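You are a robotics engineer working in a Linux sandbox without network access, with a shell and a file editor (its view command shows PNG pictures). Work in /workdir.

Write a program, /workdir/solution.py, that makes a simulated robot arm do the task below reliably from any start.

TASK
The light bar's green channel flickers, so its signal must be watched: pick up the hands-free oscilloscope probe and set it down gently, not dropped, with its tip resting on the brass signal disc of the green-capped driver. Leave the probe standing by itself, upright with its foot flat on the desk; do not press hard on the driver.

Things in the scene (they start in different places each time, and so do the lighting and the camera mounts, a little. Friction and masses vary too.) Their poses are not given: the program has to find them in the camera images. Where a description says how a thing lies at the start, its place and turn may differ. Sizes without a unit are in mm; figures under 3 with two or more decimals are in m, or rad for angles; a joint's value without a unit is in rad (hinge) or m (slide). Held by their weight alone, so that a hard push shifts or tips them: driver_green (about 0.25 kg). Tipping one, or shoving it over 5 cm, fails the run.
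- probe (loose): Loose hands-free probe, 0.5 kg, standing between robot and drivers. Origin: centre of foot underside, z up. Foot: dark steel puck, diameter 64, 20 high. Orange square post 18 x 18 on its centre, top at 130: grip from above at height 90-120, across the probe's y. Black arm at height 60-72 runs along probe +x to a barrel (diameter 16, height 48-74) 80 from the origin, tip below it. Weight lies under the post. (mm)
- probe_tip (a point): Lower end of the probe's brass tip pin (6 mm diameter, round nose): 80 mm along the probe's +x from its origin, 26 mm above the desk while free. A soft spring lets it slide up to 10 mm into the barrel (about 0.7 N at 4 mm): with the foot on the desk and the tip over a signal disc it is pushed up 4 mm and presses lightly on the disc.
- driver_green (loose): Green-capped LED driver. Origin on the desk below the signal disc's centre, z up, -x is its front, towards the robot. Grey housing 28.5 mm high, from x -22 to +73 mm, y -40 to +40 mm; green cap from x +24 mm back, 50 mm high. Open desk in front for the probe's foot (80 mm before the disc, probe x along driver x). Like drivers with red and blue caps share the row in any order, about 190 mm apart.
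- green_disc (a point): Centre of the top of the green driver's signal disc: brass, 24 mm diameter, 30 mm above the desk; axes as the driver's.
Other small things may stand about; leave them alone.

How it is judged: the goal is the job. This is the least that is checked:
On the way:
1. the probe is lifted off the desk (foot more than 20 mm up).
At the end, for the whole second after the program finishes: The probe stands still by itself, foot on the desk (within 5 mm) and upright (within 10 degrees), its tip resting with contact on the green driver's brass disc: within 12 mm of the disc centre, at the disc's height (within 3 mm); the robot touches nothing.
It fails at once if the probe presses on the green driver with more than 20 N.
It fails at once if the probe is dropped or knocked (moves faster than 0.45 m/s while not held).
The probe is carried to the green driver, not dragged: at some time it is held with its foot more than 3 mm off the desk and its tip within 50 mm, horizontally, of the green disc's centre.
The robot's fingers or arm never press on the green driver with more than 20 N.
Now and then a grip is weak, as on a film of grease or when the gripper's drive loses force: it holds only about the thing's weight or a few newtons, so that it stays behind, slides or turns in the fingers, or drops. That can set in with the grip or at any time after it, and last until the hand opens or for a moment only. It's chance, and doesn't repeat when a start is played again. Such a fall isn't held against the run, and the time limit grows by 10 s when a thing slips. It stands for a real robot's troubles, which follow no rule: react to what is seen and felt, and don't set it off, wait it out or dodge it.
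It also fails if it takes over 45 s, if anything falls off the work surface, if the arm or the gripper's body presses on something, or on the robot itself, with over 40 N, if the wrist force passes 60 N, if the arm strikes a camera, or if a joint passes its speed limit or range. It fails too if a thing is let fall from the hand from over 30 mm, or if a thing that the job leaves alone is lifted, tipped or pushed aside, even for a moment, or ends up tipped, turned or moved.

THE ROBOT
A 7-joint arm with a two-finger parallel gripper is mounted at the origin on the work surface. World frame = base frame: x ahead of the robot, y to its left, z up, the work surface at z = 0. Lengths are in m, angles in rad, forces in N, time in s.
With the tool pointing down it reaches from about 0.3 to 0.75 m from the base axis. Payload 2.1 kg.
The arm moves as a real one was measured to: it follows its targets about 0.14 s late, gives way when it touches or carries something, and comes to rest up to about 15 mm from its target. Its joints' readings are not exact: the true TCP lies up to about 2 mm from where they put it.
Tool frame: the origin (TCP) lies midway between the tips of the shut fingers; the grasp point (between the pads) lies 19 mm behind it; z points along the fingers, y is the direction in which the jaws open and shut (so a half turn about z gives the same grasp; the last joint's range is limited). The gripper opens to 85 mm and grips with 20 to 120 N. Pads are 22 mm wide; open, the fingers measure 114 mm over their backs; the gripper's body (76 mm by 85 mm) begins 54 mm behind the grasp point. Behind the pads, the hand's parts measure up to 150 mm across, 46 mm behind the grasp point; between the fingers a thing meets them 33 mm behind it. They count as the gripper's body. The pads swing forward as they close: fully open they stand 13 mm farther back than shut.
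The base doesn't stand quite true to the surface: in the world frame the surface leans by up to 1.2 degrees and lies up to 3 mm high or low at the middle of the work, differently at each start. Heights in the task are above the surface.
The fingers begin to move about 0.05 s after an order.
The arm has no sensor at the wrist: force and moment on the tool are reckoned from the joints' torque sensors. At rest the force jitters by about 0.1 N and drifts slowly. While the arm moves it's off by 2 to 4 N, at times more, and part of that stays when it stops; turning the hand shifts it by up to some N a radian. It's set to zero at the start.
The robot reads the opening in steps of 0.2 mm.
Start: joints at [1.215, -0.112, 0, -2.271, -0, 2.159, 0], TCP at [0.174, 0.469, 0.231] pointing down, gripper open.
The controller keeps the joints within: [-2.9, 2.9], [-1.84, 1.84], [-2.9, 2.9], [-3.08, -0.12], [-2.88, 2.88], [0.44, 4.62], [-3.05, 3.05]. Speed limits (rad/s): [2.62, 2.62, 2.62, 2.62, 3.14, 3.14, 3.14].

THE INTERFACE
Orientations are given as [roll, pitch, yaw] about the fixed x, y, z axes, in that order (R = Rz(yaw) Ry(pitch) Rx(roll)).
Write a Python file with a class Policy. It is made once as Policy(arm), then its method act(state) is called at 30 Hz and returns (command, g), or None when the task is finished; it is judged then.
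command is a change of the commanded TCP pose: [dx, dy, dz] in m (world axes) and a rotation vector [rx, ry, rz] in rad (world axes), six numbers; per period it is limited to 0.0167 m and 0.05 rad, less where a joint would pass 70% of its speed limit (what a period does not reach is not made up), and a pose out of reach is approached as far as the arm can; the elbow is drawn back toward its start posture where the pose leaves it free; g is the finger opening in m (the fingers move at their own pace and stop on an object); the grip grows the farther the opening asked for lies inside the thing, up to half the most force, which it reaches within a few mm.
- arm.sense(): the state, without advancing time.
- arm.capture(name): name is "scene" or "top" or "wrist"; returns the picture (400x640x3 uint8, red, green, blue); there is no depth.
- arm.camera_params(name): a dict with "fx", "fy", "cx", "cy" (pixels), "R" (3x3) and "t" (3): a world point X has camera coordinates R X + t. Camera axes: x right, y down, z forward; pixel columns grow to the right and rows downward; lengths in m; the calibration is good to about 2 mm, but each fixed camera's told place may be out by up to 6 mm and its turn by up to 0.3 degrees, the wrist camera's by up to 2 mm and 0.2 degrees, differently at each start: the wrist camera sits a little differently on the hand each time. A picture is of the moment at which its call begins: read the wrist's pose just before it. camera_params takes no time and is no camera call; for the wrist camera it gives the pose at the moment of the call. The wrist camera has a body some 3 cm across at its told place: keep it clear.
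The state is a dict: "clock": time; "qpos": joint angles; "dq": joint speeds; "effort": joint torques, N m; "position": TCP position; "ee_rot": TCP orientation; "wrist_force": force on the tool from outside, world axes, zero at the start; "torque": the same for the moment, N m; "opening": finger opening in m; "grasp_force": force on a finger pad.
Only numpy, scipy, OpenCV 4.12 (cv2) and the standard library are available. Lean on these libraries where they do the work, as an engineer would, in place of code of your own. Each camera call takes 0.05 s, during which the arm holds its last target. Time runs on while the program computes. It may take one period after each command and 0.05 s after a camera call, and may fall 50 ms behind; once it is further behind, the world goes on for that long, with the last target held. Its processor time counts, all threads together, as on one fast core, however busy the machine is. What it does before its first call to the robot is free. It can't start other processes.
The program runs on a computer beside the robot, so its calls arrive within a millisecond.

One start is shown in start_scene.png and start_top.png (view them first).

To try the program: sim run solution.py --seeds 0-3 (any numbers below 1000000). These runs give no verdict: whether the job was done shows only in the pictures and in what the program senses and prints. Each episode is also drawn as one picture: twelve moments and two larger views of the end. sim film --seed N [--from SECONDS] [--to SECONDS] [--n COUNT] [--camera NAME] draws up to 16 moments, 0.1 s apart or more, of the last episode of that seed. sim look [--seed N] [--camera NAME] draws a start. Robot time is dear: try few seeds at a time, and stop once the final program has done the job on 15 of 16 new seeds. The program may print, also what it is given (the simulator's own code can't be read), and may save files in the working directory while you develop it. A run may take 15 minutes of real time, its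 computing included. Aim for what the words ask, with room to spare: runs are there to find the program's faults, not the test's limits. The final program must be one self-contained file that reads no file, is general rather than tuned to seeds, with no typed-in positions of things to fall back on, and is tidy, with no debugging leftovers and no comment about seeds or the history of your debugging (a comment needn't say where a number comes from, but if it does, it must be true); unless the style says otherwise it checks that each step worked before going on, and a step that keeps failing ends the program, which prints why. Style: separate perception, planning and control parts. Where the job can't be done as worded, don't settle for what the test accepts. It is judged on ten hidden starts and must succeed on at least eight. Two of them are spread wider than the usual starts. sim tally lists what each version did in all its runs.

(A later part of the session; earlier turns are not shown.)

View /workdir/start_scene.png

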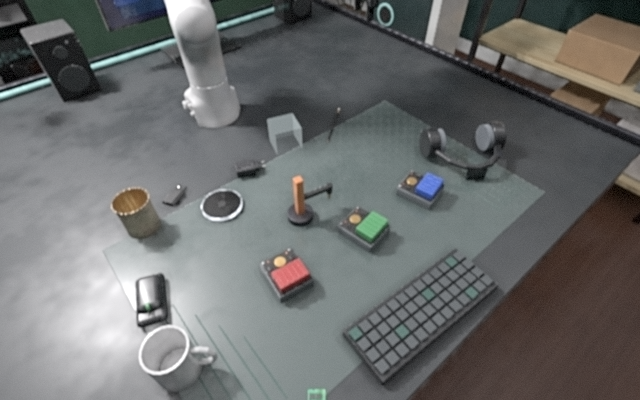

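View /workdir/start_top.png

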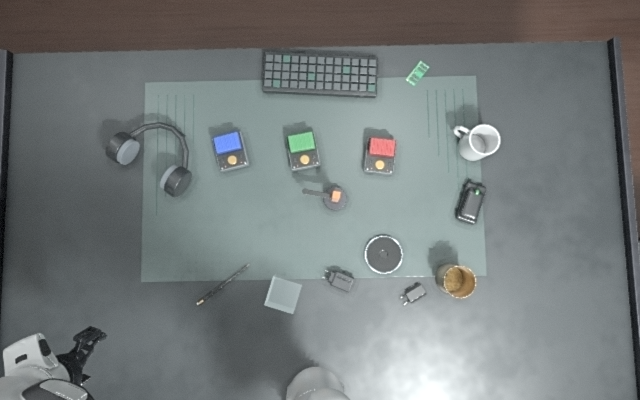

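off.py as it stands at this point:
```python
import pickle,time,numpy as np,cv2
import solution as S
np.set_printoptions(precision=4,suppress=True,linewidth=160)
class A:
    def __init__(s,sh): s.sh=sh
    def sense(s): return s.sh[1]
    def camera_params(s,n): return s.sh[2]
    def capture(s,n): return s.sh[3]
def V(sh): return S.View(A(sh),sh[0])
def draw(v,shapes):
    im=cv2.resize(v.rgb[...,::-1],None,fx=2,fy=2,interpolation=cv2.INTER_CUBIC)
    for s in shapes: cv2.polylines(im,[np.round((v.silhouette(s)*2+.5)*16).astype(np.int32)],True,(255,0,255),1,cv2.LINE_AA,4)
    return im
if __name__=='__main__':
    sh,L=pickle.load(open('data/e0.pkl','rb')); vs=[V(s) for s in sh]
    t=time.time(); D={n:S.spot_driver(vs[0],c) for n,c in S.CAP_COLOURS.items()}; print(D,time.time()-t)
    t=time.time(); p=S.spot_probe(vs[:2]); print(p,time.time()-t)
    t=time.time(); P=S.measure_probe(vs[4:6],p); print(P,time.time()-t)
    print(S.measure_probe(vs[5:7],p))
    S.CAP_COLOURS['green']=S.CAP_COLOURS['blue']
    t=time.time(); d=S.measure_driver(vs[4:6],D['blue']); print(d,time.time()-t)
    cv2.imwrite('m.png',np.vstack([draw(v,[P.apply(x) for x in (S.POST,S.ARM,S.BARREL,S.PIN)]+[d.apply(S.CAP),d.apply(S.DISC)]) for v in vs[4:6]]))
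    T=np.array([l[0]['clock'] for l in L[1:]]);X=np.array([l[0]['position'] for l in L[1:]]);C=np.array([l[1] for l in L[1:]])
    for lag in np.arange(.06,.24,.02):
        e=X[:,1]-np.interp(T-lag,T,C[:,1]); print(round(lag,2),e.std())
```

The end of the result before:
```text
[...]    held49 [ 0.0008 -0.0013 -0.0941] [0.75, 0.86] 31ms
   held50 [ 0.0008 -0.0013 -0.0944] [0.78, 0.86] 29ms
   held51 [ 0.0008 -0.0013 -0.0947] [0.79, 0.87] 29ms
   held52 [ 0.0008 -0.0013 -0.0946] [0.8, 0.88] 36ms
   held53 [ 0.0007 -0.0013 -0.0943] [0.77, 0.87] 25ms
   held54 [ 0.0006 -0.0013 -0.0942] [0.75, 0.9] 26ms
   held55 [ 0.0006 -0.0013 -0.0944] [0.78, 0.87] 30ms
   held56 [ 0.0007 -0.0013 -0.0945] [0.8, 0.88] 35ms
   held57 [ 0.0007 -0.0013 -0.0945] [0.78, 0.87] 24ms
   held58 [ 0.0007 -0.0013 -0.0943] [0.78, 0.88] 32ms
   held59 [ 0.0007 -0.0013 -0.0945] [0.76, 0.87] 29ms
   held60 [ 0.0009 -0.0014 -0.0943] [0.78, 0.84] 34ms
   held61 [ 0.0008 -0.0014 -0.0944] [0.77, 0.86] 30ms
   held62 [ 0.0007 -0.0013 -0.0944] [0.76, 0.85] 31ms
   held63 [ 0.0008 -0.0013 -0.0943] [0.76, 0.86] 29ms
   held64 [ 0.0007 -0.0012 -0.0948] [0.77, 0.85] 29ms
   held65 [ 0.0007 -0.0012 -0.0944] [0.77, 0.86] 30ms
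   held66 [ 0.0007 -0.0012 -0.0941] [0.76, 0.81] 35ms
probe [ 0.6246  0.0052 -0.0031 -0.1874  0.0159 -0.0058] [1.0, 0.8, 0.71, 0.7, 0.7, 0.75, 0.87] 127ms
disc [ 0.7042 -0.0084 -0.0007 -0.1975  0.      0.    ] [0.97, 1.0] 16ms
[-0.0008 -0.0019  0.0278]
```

```bash
cd /workdir; cat > t2.py <<'E'
from off import *
from scipy.optimize import least_squares
D=[pickle.load(open(fn,'rb')) for fn in('data/r2243435.pkl','data/r2243494.pkl')]
for rim,hw in((.032,.009),(.031,.009),(.031,.0087),(.0315,.0087)):
  S.FOOT_RIM=S.circle(0,.02,rim,40); S.POST=np.vstack([S.box((-hw,hw),(-hw+.001,hw-.001),(.02,.1295)),S.box((-hw+.001,hw-.001),(-hw,hw),(.02,.1295))])
  print(rim,hw)
  for SH,L,EV in D:
    h=None;out=[]
    for e in EV:
        if e[0]=='measure_probe':
            vs=[V(s) for s in SH[e[2]-2:e[2]]]; P=S.measure_probe(vs,e[3][:3]+[.007,-.006,.003]); h=None; out.append([P.vector()]); 
        if e[0]=='measure_held':
            v=V(SH[e[2]-1])
            if h is None: h0=h=v.hand.local(P.pos)*[1,0,1]
            h=S.measure_held(v,h); out[-1].append(h-h0)
    for o in out: print('  ',o[0],*( [np.array(o[1])*1e3,np.min(o[1:],0)*1e3,np.max(o[1:],0)*1e3] if len(o)>1 else []))
    d=S.measure_driver([V(s) for s in SH[2:4]],S.spot_driver(V(SH[0]),S.CAP_COLOURS['green'])); print('   miss',S.remeasure_disc(vs,d,P).local(P.apply([.08,0,.03])))
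E
python3 t2.py
```

```text
0.032 0.009
   [ 0.538  -0.0567 -0.0036 -0.9772  0.0056  0.0064] [ 0.1053 -2.9216 -3.5215] [  0.1053  -3.0061 -18.2649] [ 1.5872 -2.3563 -3.5215]
   [ 0.5362 -0.0552 -0.0064 -1.0151  0.0004  0.0092] [ 1.5102 -1.8945 -4.0103] [  0.5779  -2.1253 -24.919 ] [ 1.552  -1.8945 -4.0103]
   [ 0.5354 -0.0558 -0.006  -1.0117 -0.0004  0.0079] [ 1.6043 -2.0428 -4.6832] [ 0.7248 -2.7322 -4.8193] [ 1.6665 -1.3087  0.4943]
   [ 0.6152  0.0824 -0.0048  0.246   0.0051  0.0066]
   miss [ 0.0043 -0.0003  0.028 ]
   [ 0.4376  0.0639 -0.004   1.4183  0.0177 -0.0061] [ 2.662   0.1246 -8.0172] [ 1.5616 -0.2683 -8.4692] [ 3.0455  0.3632 -1.8206]
   [ 0.6251  0.0059 -0.0035 -0.1827  0.0158 -0.0048] [ 1.4033 -0.3117 -2.0322] [ 1.4033 -0.3117 -2.7686] [ 3.3547 -0.1939 -2.0322]
   [ 0.6255  0.0076 -0.0035 -0.19    0.0161 -0.0062] [ 1.1041 -1.2265 -1.9666] [ 0.9194 -1.3936 -2.498 ] [ 1.1962 -1.1734 -1.7345]
   [ 0.6246  0.0052 -0.0031 -0.1874  0.0159 -0.0058]
   miss [-0.0008 -0.0019  0.0278]
0.031 0.009
   [ 0.5377 -0.0572 -0.0033 -0.9724  0.0014  0.0088] [-1.3509 -2.2918 -2.1716] [ -1.3509  -2.4799 -14.3702] [ 0.4646 -2.0361 -2.1716]
   [ 0.5352 -0.0557 -0.0055 -0.9996 -0.0042  0.0163] [ 0.4356 -1.7548 -0.665 ] [ -5.1449  -1.7891 -13.4201] [ 0.5665 -1.6045 -0.665 ]
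   [ 0.5344 -0.0562 -0.0054 -1.0033 -0.004   0.0163] [ 0.5541 -1.9532 -0.8936] [-0.2578 -2.5693 -1.1463] [ 0.5541 -1.1034  4.0443]
   [ 0.6147  0.0819 -0.0044  0.2493  0.0008  0.0106]
   miss [ 0.0038 -0.0003  0.0279]
   [ 0.4379  0.0636 -0.0034  1.422   0.0148 -0.0093] [ 1.4325  0.2656 -3.1146] [-0.4638 -0.426  -3.6188] [1.7116 0.5811 3.863 ]
   [ 0.6254  0.0054 -0.0032 -0.1742  0.0114 -0.0083] [-0.1626 -0.0731  1.1308] [-0.1955 -0.0731 -1.2444] [1.5143 0.1696 1.1308]
   [ 0.6257  0.0074 -0.0029 -0.1878  0.0134 -0.0087] [-0.343  -0.9012  0.6117] [-0.5066 -1.2009  0.0584] [-0.1437 -0.8644  1.167 ]
   [ 0.625   0.0048 -0.0027 -0.1902  0.0116 -0.0101]
   miss [-0.0004 -0.0024  0.0286]
0.031 0.0087
   [ 0.5374 -0.0573 -0.0022 -0.9762 -0.0012  0.0113] [-1.6043 -2.246  -1.5897] [ -1.6043  -2.3775 -14.1288] [ 0.1397 -1.9272 -1.5653]
   [ 0.5352 -0.0556 -0.0048 -1.0015 -0.0035  0.0167] [ 0.1601 -1.67   -0.005 ] [ -2.5481  -1.67   -16.9432] [ 0.321  -1.5519 -0.005 ]
   [ 0.5345 -0.0559 -0.0041 -1.0026 -0.0029  0.0144] [ 0.4236 -1.8185 -0.9554] [-0.3128 -2.5017 -1.2667] [ 0.4236 -1.1111  3.4396]
   [ 0.6145  0.0819 -0.0033  0.2276 -0.0002  0.0115]
   miss [ 0.0035 -0.0021  0.0289]
   [ 0.4375  0.0636 -0.0025  1.4213  0.0147 -0.0044] [ 1.4282  0.3159 -3.4744] [-0.3726 -0.1666 -3.5175] [1.4767 0.5733 2.1807]
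   [ 0.6252  0.0055 -0.0021 -0.1743  0.0112 -0.0062] [-0.3506 -0.0819  1.474 ] [-0.3506 -0.0819  0.6678] [1.4012 0.1148 1.474 ]
   [ 0.6254  0.0073 -0.0018 -0.1868  0.0127 -0.0059] [-0.457 -0.954  1.047] [-0.7318 -1.2359  0.8141] [-0.457  -0.9301  1.4866]
   [ 0.6247  0.0049 -0.0016 -0.1858  0.0116 -0.0068]
   miss [-0.0007 -0.002   0.0295]
0.0315 0.0087
   [ 0.5376 -0.057  -0.0024 -0.9778  0.0018  0.0099] [-0.7464 -2.7991 -1.6595] [ -0.7464  -2.8274 -14.8941] [ 0.2917 -2.0692 -1.6595]
   [ 0.5356 -0.0552 -0.0053 -1.0079 -0.0005  0.0149] [ 0.8091 -1.76   -1.4897] [-3.3318 -2.1866 -5.7805] [ 0.9585 -0.9991 -1.257 ]
   [ 0.535  -0.0555 -0.0047 -1.0083  0.0009  0.0116] [ 1.1502 -1.8738 -2.5817] [ 0.2359 -2.5873 -2.8754] [ 1.1502 -1.1617  2.4607]
   [ 0.6146  0.0822 -0.0034  0.2441  0.0028  0.0098]
   miss [ 0.0038 -0.0005  0.029 ]
   [ 0.4374  0.0638 -0.0027  1.4218  0.0163 -0.0038] [ 2.1828  0.3136 -7.191 ] [ 0.6227 -0.0469 -7.191 ] [2.1828 0.4791 0.4132]
   [ 0.625   0.0058 -0.002  -0.1789  0.0139 -0.0046] [ 0.4355 -0.1447 -0.4512] [ 0.4355 -0.1837 -0.9271] [ 2.2992 -0.048  -0.4512]
   [ 0.6254  0.0075 -0.002  -0.1858  0.0139 -0.0054] [ 0.2424 -1.1037 -0.3495] [-0.0417 -1.3009 -0.7129] [ 0.2424 -1.1019  0.6184]
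   [ 0.6247  0.005  -0.0019 -0.1879  0.0129 -0.0062]
   miss [-0.0007 -0.0021  0.0292]
```

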